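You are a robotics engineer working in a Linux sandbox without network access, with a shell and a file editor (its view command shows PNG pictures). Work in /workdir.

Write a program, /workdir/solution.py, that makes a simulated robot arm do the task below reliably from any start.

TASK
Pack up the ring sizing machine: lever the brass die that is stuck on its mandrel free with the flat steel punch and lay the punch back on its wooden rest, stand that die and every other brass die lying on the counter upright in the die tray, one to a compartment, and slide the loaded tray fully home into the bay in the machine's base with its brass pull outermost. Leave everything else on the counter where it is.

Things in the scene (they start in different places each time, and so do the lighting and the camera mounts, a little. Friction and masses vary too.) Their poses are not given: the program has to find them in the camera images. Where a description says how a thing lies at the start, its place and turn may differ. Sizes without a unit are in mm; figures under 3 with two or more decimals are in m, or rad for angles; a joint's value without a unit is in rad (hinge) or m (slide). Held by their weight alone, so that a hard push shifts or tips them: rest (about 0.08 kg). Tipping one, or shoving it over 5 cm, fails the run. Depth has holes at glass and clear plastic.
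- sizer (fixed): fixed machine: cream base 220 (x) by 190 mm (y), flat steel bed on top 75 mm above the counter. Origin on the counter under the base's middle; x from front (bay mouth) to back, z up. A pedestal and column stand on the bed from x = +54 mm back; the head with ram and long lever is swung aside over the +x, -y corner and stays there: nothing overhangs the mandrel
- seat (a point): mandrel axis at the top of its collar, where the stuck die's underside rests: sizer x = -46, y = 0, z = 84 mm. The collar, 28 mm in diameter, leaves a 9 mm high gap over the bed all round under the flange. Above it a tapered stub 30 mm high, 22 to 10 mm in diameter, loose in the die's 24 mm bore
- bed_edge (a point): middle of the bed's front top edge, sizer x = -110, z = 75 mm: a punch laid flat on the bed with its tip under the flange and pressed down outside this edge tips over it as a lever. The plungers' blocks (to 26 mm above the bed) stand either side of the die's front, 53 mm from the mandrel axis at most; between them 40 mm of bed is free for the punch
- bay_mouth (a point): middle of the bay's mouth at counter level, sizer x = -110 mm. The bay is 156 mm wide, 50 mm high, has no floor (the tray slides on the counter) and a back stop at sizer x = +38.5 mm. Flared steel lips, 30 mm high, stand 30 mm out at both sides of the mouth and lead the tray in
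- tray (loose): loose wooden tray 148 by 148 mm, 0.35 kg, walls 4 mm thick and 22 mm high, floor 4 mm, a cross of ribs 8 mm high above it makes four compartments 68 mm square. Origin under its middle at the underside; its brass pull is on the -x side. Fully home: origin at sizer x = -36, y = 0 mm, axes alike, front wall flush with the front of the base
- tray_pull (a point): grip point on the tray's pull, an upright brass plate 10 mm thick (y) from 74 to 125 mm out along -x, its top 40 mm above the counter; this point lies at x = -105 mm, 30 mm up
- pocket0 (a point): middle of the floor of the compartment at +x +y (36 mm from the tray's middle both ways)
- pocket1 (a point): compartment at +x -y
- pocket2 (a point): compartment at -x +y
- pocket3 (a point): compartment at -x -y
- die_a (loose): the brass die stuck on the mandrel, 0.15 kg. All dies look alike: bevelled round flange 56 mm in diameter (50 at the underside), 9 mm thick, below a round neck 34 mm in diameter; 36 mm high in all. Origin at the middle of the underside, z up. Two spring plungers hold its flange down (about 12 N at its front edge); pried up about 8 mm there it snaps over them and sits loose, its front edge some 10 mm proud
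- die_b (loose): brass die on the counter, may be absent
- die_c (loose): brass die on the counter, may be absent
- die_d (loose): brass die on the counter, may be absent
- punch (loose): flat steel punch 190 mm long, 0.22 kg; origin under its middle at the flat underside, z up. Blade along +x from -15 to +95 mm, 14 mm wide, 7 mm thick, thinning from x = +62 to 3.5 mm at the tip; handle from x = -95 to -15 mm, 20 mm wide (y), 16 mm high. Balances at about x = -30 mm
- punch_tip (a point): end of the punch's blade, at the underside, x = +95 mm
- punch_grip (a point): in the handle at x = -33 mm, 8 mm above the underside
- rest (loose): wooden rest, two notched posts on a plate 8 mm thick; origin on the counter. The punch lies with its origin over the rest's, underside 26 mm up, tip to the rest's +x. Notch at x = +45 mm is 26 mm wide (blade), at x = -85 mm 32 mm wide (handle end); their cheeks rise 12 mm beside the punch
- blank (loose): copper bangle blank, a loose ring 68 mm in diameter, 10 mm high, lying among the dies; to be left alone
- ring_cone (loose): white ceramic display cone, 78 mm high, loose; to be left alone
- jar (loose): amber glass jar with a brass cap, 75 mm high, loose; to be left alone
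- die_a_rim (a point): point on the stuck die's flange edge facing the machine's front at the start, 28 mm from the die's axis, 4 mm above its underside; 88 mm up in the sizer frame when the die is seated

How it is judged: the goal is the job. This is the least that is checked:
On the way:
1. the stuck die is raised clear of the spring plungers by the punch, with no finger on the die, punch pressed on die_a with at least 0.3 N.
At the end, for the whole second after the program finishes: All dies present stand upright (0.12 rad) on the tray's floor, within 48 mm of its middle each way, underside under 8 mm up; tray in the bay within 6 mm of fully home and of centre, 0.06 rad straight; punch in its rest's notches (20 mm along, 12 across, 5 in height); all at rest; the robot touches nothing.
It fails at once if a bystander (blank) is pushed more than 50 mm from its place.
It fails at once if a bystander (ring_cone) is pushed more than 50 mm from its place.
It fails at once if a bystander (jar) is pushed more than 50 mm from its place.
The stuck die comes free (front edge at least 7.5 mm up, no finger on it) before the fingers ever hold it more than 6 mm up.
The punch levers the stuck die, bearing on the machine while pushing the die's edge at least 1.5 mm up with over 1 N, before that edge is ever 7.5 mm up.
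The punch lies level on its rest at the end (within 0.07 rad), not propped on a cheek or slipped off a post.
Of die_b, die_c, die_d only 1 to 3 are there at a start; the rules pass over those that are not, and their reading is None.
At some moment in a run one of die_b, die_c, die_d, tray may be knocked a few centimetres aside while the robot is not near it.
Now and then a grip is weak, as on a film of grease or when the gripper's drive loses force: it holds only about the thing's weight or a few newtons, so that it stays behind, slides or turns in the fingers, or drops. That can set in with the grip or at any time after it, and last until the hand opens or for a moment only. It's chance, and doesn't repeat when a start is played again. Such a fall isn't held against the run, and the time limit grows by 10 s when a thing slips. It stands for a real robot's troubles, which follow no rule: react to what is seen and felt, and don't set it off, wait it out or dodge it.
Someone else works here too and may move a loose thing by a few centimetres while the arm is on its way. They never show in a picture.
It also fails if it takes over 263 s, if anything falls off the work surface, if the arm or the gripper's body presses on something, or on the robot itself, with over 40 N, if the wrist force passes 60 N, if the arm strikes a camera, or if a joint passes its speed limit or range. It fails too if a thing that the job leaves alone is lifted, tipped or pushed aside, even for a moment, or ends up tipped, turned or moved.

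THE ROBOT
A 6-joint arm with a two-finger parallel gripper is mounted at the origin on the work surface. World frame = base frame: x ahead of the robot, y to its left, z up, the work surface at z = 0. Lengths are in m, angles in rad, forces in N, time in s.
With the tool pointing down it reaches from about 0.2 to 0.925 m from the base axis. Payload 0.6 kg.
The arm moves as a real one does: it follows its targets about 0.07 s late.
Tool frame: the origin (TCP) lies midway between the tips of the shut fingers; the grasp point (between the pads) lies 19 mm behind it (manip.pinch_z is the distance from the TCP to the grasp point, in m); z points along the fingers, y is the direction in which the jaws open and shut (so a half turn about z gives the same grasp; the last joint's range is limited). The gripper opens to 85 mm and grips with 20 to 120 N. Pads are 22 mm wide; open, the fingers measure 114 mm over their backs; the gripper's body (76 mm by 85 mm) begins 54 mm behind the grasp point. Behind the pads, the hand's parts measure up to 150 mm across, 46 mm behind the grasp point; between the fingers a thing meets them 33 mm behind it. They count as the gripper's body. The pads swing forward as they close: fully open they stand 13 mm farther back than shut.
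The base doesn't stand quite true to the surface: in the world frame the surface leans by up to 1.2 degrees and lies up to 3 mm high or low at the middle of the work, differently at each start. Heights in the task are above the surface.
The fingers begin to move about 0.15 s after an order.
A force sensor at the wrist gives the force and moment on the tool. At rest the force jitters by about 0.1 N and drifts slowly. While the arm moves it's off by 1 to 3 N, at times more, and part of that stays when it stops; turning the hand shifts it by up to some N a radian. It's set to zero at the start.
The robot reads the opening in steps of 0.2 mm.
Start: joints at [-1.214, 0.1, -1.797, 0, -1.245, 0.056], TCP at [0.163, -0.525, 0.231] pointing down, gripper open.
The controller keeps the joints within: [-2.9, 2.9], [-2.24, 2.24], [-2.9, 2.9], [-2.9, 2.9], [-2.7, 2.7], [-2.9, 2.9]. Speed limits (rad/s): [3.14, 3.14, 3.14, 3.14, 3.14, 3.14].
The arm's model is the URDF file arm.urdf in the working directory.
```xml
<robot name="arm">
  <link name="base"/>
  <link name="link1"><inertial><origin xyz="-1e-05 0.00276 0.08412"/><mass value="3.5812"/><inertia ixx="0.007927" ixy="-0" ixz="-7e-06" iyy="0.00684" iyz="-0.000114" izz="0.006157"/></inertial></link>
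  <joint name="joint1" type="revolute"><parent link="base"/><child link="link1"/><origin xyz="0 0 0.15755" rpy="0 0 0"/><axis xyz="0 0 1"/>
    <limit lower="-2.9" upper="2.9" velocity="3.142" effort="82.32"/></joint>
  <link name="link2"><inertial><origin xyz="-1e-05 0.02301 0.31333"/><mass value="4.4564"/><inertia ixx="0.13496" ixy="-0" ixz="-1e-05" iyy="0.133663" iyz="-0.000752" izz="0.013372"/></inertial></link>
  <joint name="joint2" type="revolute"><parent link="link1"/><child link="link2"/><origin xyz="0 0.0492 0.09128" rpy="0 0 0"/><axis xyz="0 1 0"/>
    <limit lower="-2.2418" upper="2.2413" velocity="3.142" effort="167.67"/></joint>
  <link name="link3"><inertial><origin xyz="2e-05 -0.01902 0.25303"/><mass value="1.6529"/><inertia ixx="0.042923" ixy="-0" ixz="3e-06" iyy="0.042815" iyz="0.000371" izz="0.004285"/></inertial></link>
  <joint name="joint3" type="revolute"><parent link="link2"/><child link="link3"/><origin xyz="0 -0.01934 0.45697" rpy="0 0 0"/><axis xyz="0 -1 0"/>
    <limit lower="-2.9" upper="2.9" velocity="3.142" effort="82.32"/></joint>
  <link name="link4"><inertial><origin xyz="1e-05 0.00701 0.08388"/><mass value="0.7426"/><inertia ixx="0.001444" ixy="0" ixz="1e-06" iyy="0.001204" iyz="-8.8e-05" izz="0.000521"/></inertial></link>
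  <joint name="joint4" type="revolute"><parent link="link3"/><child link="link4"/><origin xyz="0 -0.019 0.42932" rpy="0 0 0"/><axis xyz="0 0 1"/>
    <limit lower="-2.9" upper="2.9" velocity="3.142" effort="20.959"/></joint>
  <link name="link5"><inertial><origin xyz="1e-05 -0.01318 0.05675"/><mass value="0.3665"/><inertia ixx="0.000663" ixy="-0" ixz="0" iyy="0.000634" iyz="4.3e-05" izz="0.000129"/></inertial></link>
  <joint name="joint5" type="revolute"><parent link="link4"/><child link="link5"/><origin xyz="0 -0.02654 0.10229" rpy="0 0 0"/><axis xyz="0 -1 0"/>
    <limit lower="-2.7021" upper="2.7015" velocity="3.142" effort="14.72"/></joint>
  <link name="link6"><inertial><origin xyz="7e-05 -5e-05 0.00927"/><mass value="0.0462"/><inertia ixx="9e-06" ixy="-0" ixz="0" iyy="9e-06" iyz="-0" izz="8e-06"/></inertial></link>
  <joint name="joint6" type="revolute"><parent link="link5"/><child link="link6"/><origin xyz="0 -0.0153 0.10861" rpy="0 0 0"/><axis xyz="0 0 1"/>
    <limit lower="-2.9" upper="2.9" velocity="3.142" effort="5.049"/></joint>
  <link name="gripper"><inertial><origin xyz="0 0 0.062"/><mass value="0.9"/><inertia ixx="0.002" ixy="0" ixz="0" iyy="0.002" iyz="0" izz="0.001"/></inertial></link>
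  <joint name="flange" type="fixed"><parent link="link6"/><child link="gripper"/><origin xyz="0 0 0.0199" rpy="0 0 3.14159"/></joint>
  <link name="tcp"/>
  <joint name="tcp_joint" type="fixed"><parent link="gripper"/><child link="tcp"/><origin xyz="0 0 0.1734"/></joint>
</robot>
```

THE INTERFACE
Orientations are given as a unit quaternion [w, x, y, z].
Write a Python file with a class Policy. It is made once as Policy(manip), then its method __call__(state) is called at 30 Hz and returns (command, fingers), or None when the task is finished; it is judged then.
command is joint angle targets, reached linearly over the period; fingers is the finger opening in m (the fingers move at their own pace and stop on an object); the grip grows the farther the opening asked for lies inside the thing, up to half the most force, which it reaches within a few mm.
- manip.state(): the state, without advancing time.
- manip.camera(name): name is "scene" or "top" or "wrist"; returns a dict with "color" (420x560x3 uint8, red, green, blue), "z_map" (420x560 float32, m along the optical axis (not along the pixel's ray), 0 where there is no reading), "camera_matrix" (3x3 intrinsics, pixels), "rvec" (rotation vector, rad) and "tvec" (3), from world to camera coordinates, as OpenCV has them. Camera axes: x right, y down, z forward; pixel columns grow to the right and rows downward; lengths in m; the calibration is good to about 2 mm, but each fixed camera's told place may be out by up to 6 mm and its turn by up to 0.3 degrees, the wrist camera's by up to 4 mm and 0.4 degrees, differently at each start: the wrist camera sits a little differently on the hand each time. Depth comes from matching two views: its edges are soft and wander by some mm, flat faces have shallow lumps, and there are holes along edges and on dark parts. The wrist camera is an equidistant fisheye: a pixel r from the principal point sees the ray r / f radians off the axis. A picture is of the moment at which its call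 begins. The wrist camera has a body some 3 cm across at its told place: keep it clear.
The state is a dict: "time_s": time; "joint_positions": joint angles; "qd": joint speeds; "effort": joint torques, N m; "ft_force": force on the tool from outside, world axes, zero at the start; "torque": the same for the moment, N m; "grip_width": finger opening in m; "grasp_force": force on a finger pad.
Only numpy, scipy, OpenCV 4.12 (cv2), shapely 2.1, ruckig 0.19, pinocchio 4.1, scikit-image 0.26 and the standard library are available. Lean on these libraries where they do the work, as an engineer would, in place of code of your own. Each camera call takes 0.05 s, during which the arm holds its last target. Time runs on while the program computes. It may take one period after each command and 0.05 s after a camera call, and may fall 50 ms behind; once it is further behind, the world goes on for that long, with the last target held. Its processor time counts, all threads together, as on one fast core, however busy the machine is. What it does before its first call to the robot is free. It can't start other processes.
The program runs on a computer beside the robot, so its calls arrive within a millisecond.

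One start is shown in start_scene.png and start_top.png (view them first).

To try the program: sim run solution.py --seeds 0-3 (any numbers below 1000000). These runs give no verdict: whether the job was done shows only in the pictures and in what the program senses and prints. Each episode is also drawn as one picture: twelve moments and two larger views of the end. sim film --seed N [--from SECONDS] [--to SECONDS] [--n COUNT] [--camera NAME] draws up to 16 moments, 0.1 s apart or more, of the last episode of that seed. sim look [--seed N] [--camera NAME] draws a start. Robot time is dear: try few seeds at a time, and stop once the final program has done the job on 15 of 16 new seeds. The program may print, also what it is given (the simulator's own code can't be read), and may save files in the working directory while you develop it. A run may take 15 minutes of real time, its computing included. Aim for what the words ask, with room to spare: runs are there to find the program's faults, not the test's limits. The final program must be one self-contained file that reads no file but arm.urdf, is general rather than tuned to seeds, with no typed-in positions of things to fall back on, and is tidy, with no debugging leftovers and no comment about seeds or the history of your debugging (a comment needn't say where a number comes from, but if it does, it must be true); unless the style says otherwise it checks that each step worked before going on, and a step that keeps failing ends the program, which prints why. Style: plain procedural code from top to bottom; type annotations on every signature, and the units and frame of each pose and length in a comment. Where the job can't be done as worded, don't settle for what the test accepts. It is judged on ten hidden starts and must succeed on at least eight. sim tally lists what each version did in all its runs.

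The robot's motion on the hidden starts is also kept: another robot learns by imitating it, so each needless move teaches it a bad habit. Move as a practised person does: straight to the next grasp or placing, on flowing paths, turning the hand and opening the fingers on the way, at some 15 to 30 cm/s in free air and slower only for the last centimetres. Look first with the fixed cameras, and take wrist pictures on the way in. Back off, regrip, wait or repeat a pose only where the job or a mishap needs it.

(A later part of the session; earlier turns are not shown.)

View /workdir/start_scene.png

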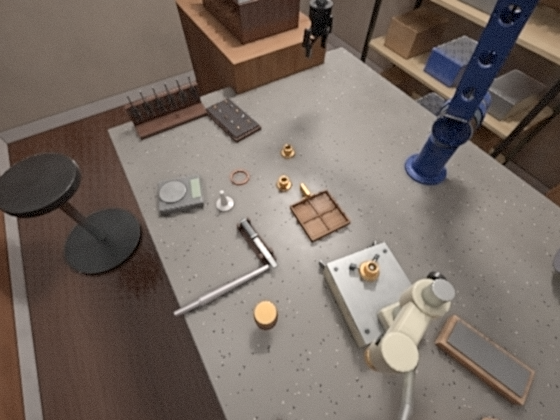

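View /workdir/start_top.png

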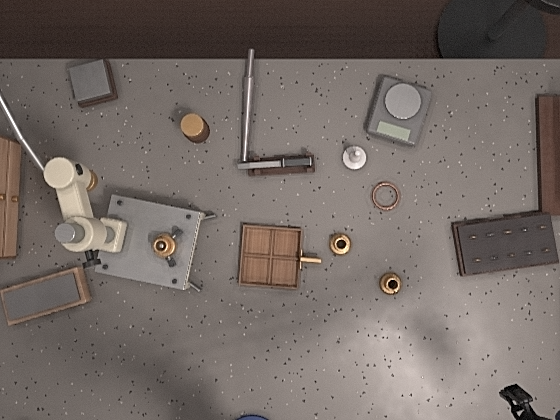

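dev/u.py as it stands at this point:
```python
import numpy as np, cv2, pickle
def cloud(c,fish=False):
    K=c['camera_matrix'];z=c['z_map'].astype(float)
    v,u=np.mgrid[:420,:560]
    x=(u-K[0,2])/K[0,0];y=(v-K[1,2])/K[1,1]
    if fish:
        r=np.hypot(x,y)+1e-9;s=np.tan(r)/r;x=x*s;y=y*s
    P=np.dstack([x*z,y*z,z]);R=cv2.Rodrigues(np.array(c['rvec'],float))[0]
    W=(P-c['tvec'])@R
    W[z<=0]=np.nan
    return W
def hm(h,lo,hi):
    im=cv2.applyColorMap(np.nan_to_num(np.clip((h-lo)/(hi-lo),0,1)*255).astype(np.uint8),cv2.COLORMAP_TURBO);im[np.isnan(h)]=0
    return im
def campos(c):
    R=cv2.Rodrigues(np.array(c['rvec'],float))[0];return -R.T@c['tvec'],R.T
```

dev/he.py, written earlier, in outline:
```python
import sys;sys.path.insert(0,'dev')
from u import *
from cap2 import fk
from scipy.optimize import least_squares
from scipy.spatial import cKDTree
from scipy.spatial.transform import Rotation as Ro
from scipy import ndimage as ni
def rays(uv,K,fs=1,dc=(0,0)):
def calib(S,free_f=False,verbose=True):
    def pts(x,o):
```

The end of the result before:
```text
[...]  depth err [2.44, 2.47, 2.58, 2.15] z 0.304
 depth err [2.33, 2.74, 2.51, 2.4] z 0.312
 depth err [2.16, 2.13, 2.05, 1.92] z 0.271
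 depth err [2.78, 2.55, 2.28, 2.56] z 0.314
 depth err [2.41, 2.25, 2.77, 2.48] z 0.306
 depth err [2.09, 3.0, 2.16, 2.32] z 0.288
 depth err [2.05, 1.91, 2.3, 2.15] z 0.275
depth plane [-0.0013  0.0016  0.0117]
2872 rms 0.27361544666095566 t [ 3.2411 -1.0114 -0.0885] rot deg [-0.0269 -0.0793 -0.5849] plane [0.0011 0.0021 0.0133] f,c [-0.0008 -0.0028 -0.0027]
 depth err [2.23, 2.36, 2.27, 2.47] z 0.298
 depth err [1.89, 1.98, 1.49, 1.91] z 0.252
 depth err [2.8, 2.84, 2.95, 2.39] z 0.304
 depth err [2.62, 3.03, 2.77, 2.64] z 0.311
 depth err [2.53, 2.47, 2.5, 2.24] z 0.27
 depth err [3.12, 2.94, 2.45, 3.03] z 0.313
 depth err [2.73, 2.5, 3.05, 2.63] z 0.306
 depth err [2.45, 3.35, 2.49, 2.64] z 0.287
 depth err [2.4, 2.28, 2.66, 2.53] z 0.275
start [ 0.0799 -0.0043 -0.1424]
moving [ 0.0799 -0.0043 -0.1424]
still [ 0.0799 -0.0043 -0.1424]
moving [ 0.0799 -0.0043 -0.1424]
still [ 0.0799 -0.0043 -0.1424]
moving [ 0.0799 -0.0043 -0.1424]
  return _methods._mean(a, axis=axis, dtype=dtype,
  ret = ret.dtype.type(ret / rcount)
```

```bash
cd /workdir; python -c "
import sys;sys.path.insert(0,'dev')
from u import *
L=[pickle.load(open(f'data/start_{k}.pkl','rb'))['wrist'] for k in (0,1)]+[pickle.load(open(f'data/tour_{k}.pkl','rb'))[0][2] for k in (0,1)]
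cv2.imwrite('dev/a.png',np.vstack([cv2.resize(c['color'][255:375,80:490,::-1],None,fx=3,fy=3,interpolation=cv2.INTER_CUBIC) for c in L]))
rec=pickle.load(open('data/tour_0.pkl','rb'))[0]
S=[c for c in rec if c['tag']=='still']
f=lambda c,v,u:cv2.resize(c['color'][v:v+280,u:u+200,::-1],None,fx=4,fy=4,interpolation=cv2.INTER_CUBIC)
cv2.imwrite('dev/m.png',np.hstack([f(S[1],70,200),f(S[3],70,280)]))
"
```

View /workdir/dev/a.png

View /workdir/dev/m.png

View /workdir/pics/film_4_2.png

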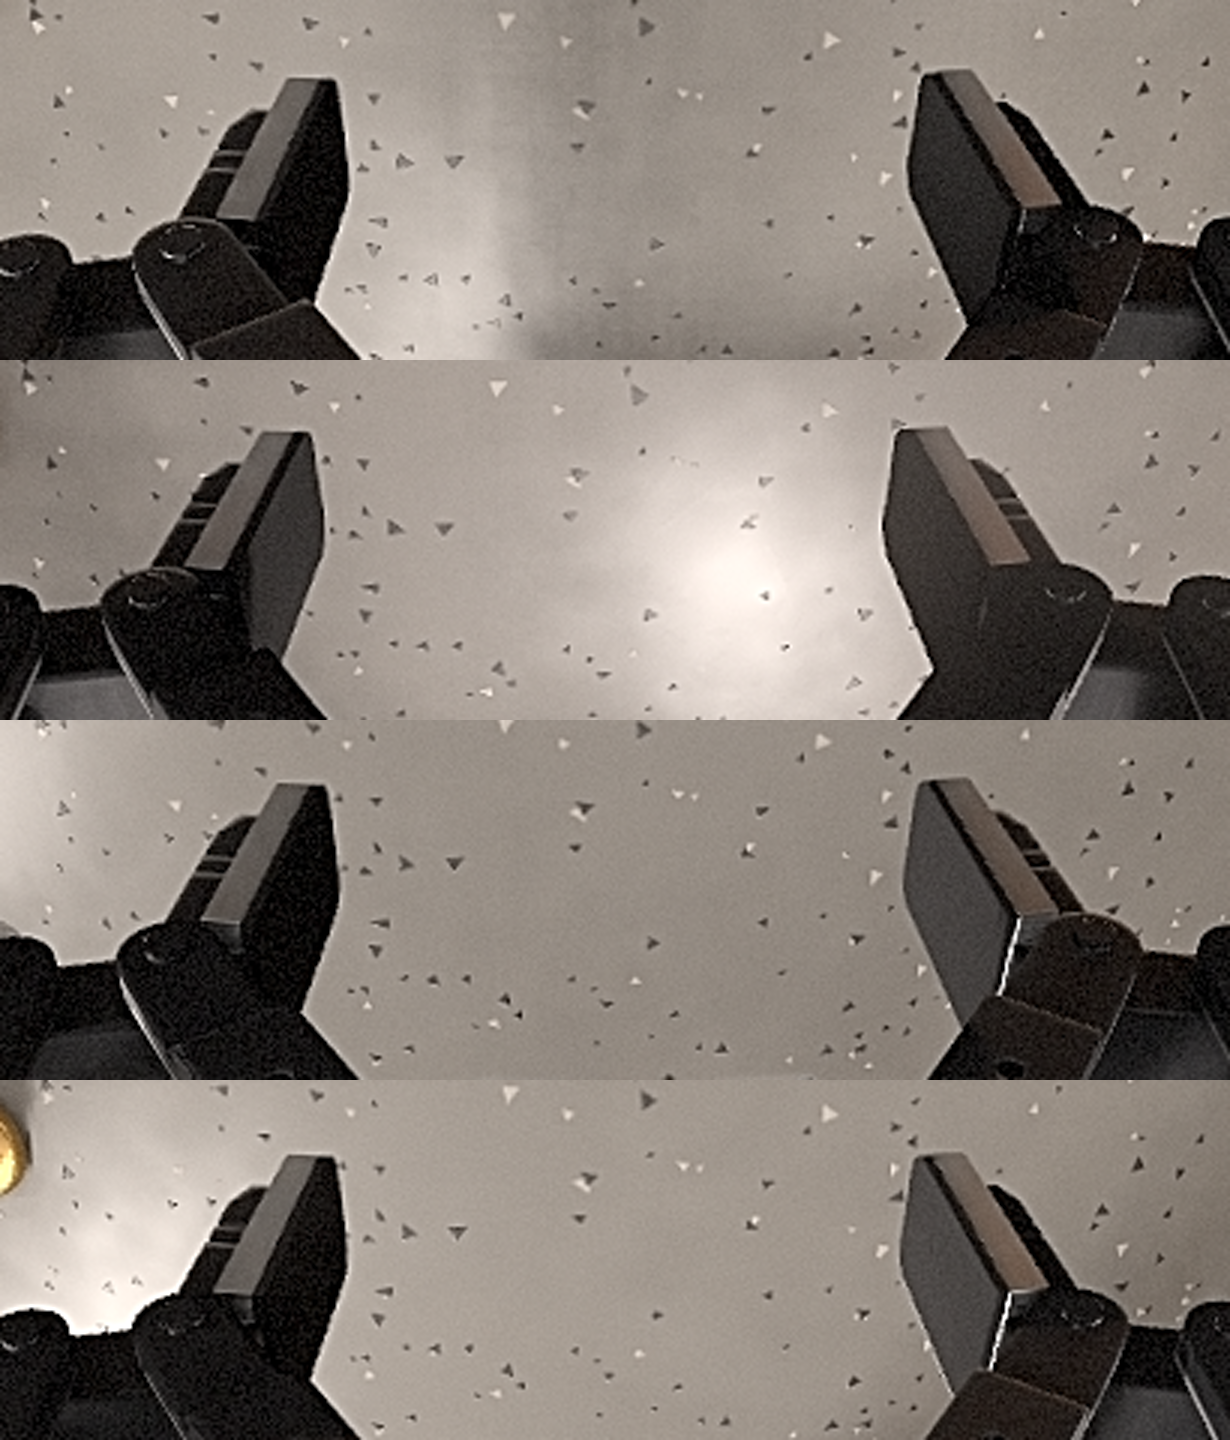

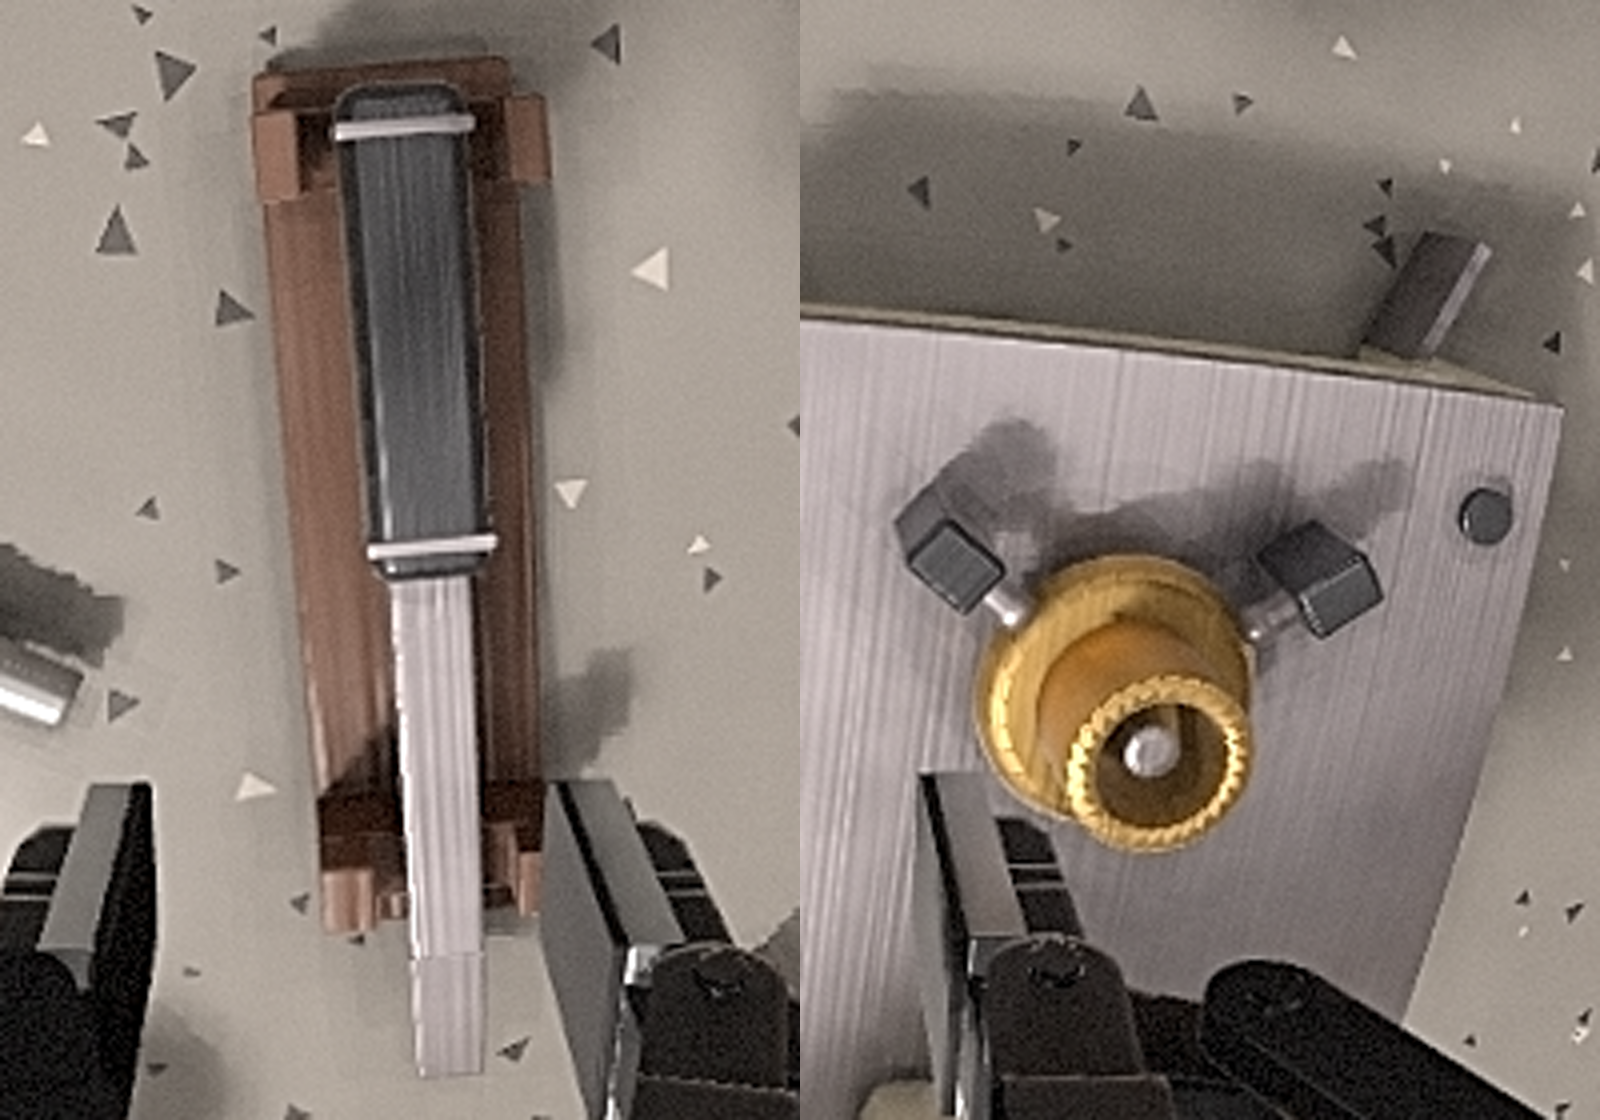

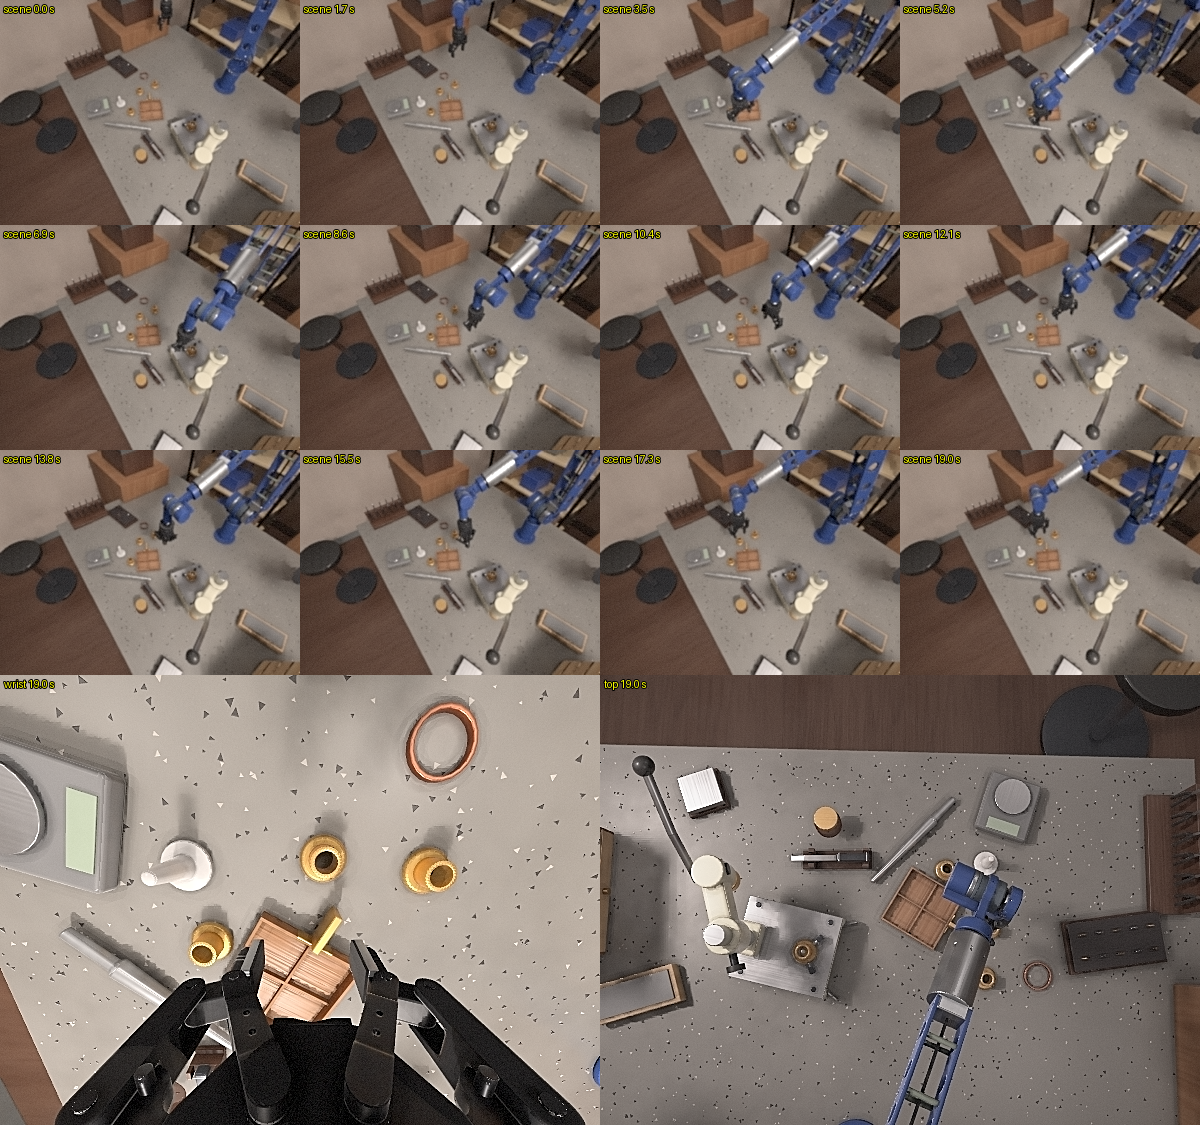

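```bash
cd /workdir; rm pics/*; for s in 4 10 11 12 13 14 15 16 17 18 19 20 21 22 23 24 25 26 27 28; do sim look --seed $s --camera top | cut -d' ' -f2; done > dev/l.txt;  python -c "
import cv2,numpy as np
I=[cv2.imread(f.strip())[90:350,50:460] for f in open('dev/l.txt')]
cv2.imwrite('dev/m.png',np.vstack([np.hstack(I[i:i+4]) for i in range(0,20,4)]))
cv2.imwrite('dev/a.png',cv2.resize(I[0],None,fx=3.5,fy=3.5,interpolation=cv2.INTER_CUBIC))"
```

View /workdir/dev/m.png

View /workdir/dev/a.png

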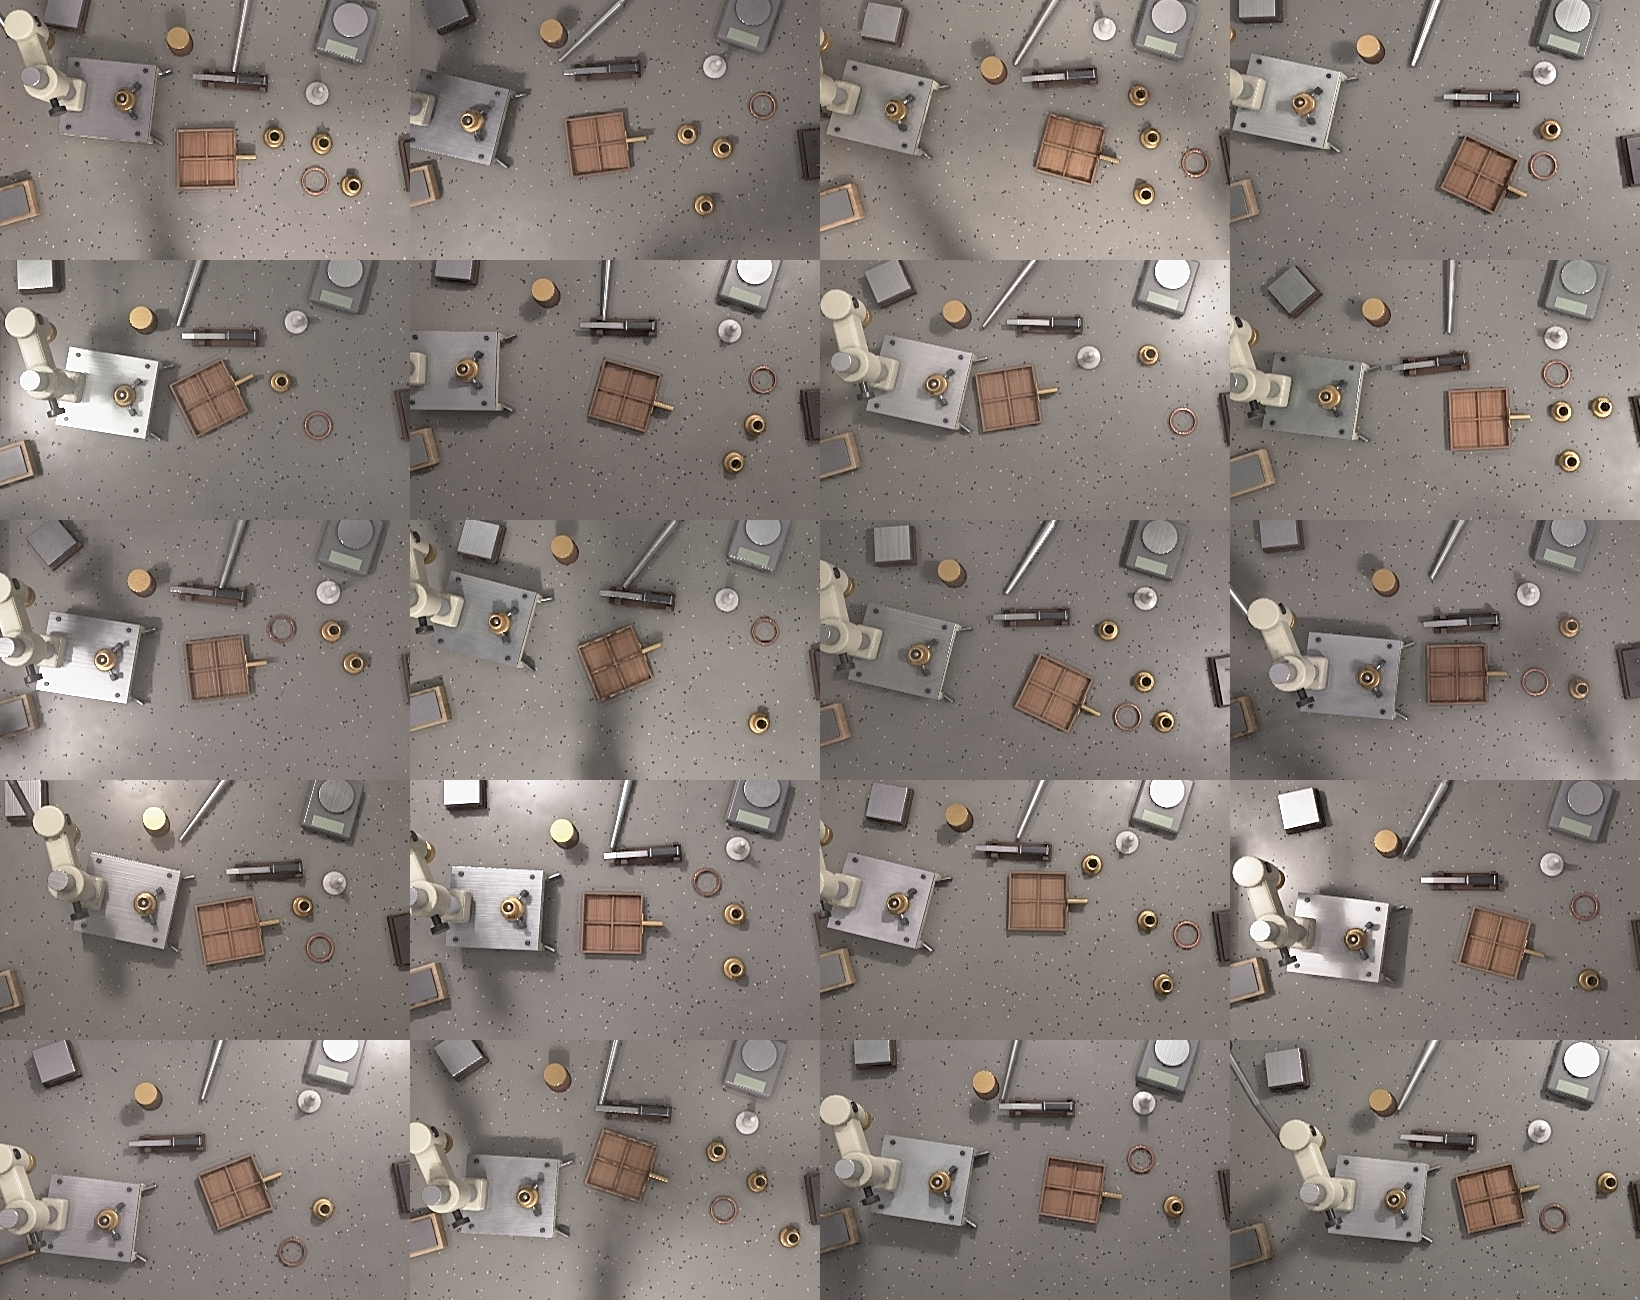

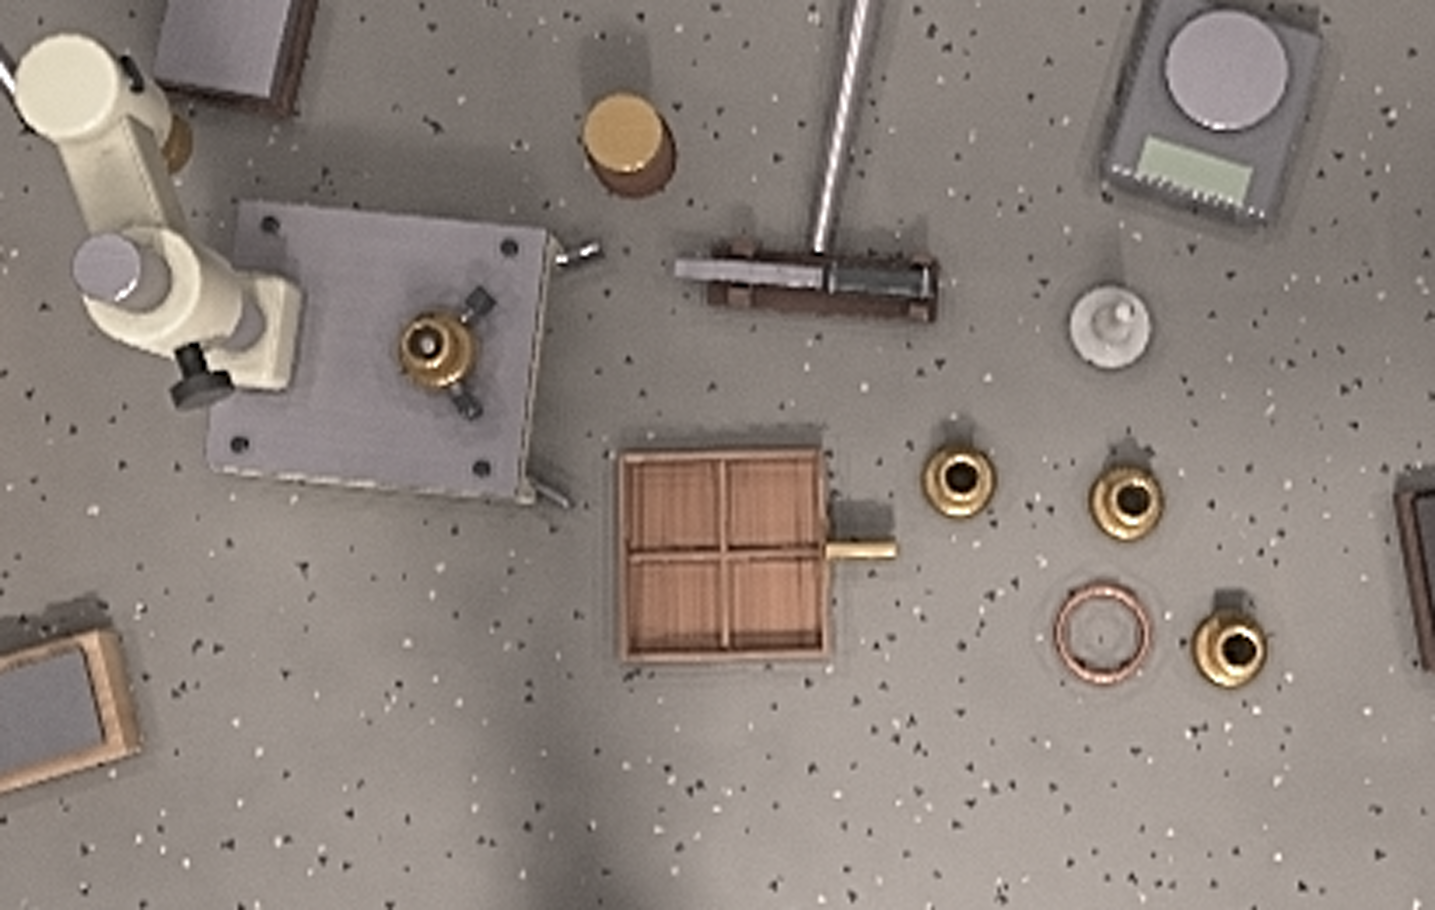

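```bash
cd /workdir; cat > dev/meas.py <<'E'
from he import *
import warnings;warnings.simplefilter('ignore')
def truecloud(c,x,sc):
    p,R=campos(c);T=fk(c['state']['joint_positions'])
    R2=R@Ro.from_rotvec(x[3:6]).as_matrix();p2=p+T.rotation@x[:3]
    W=((cloud(c,True)-p)@R/sc)@R2.T+p2
    W[...,2]-=x[6]+x[7]*(W[...,0]-.55)+x[8]*W[...,1]
    return W,p2,R2
def ortho(c,x,h,o,yaw,ext,res=.00025):
    _,p,R=truecloud(c,x,1)
    a,b=np.meshgrid(np.arange(ext[0],ext[1],res),np.arange(ext[3],ext[2],-res))
    X=o[0]+a*np.cos(yaw)-b*np.sin(yaw);Y=o[1]+a*np.sin(yaw)+b*np.cos(yaw)
    P=(np.dstack([X,Y,h+x[6]+x[7]*(X-.55)+x[8]*Y])-p)@R
    r=np.hypot(P[...,0],P[...,1]);t=np.arctan2(r,P[...,2])/r;K=c['camera_matrix']
    im=cv2.remap(c['color'][...,::-1].copy(),(K[0,2]+K[0,0]*t*P[...,0]).astype('f4'),(K[1,2]+K[0,0]*t*P[...,1]).astype('f4'),cv2.INTER_CUBIC)
    for g in np.arange(-.2,.2,.01):
        u=int(round((g-ext[0])/res));v=int(round((ext[3]-g)/res));col=(0,0,255) if abs(g*20-round(g*20))<.01 else (255,255,0)
        if 0<=u<im.shape[1]: im[::4,u]=col
        if 0<=v<im.shape[0]: im[v,::4]=col
    return im
rec,log=pickle.load(open('data/tour_0.pkl','rb'));S=[c for c in rec if c['tag']=='still']
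x,_=calib(S,verbose=False)
W=truecloud(S[3],x,.998)[0];m=(abs(W[...,2]-.075)<.004)&(W[...,0]<.66);print('bed h',np.median(W[m][:,2]))
r=cv2.minAreaRect(W[m][:,:2].astype('f4')*1000);print(r)
yaw=np.radians(r[2]); yaw=yaw+np.round((np.pi/2-yaw)/(np.pi/2))*np.pi/2
Q=W[W[...,2]>.113];Q=Q[(Q[:,2]<.125)&(Q[:,1]<.19)];seat=(Q[:,:2].max(0)+Q[:,:2].min(0))/2;print(seat,yaw)
o=seat+.046*np.array([np.cos(yaw),np.sin(yaw)])
A=[ortho(S[3],x,h,o,yaw,[-.16,.0,-.12,.12],.0003) for h in (.075,.03,.12)]
W=truecloud(S[1],x,.998)[0];m=(W[...,2]>.029)&(W[...,2]<.05)&(abs(W[...,0]-.675)<.04)&(W[...,1]<.08);r=cv2.minAreaRect(W[m][:,:2].astype('f4')*1000);print(r)
yaw2=np.radians(r[2]); yaw2=yaw2+np.round((np.pi/2-yaw2)/(np.pi/2))*np.pi/2
B=[ortho(S[0],x,h,np.array(r[0])/1000,yaw2,[-.12,.12,-.04,.04],.0003) for h in (.008,.038)]
A=np.hstack(A);B=np.hstack(B);cv2.imwrite('dev/a.png',np.vstack([A[:,:1600],B[:,:1600]]))
# column in sizer frame
for n in (0,1):
  W=cloud(rec[n]).reshape(-1,3);Rz=Ro.from_euler('z',yaw).as_matrix();L=(W-np.r_[o,0])@Rz
  L=L[(abs(L[:,0]-.05)<.2)&(abs(L[:,1])<.25)]
  for z in np.arange(.13,.6,.04):
    k=L[(L[:,2]>z)&(L[:,2]<z+.04)]
    if len(k)>3: print(round(z,2),np.percentile(k[:,:2],1,axis=0),np.percentile(k[:,:2],99,axis=0), 'near y0',np.percentile(k[abs(k[:,1])<.08][:,0],1) if (abs(k[:,1])<.08).any() else '')
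# pads
for k in (0,1):
    rec,log=pickle.load(open(f'data/tour_{k}.pkl','rb'));S=[c for c in rec if c['tag']=='still'];x,_=calib(S,verbose=False)
    c=rec[2];_,p,R=truecloud(c,x,1);T=fk(c['state']['joint_positions']);p=T.rotation.T@(p-T.translation);R=T.rotation.T@R
    px=[[(327,785),(340,890),(920,780),(903,890)],[(335,1157),(347,1268),(915,1154),(900,1262)]][k]
    uv=np.array([((u+.5)/3-.5+80,(v-720-360*k+.5)/3-.5+255) for u,v in px]);d=rays(uv,c['camera_matrix'])@R.T
    for di,xx in zip(d,(.011,-.011,.011,-.011)): print(k,(p+di*(xx-p[0])/di[0])*1e3, (p+di*(np.sign(di[1])*.0426-p[1])/di[1])*1e3)
E
python dev/meas.py
```

View /workdir/dev/a.png

```text
bed h 0.07506653884115763
((390.7559814453125, 216.90576171875), (257.249267578125, 432.6190490722656), 80.99369812011719)
[0.5219 0.1555] 1.4136067055623867
((673.8342895507812, -30.144691467285156), (219.3813934326172, 78.8580322265625), 89.09307098388672)
0.13 [ 0.0074 -0.0922] [0.2211 0.1142] near y0 0.03410682419233989
0.17 [ 0.0165 -0.0968] [0.1912 0.0955] near y0 0.020647296721870042
0.21 [ 0.0171 -0.0984] [0.1761 0.1107] near y0 0.024499805959094
0.25 [ 0.0324 -0.0977] [0.172 0.08 ] near y0 0.03568639369082121
0.29 [ 0.0446 -0.1362] [0.2381 0.0613] near y0 0.04449960005015799
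0.33 [ 0.194  -0.1713] [ 0.2484 -0.1065] near y0 
0.37 [ 0.2269 -0.1819] [ 0.245 -0.154] near y0 
0.13 [ 0.0366 -0.0832] [0.1186 0.0686] near y0 0.036510406275405596
0.17 [ 0.0264 -0.1105] [0.2405 0.102 ] near y0 0.02719337814594697
0.21 [ 0.0152 -0.1013] [0.2203 0.1012] near y0 0.021050832796451462
0.25 [ 0.0221 -0.0948] [0.1911 0.0697] near y0 0.02222223141519961
0.29 [ 0.0381 -0.1579] [0.2435 0.0611] near y0 0.03805619907076763
0.33 [ 0.2001 -0.1815] [ 0.2478 -0.1086] near y0 
0.37 [ 0.235  -0.2061] [ 0.2497 -0.1713] near y0 
0 [ 11.     -41.5336 -17.7299] [  8.9705 -42.6    -14.0754]
0 [-11.     -43.3001 -11.6702] [ -9.3217 -42.6    -14.0694]
0 [ 11.      42.1576 -16.0347] [ 10.3659  42.6    -14.8772]
0 [-11.      44.0246 -11.8499] [ -8.4032  42.6    -15.557 ]
1 [ 11.     -41.6578 -17.6098] [  9.1271 -42.6    -14.359 ]
1 [-11.     -42.8629 -14.2495] [-10.3399 -42.6    -15.1511]
1 [ 11.      42.1398 -15.6483] [ 10.3011  42.6    -14.4162]
1 [-11.      44.1595 -12.0113] [ -8.0353  42.6    -16.131 ]
```

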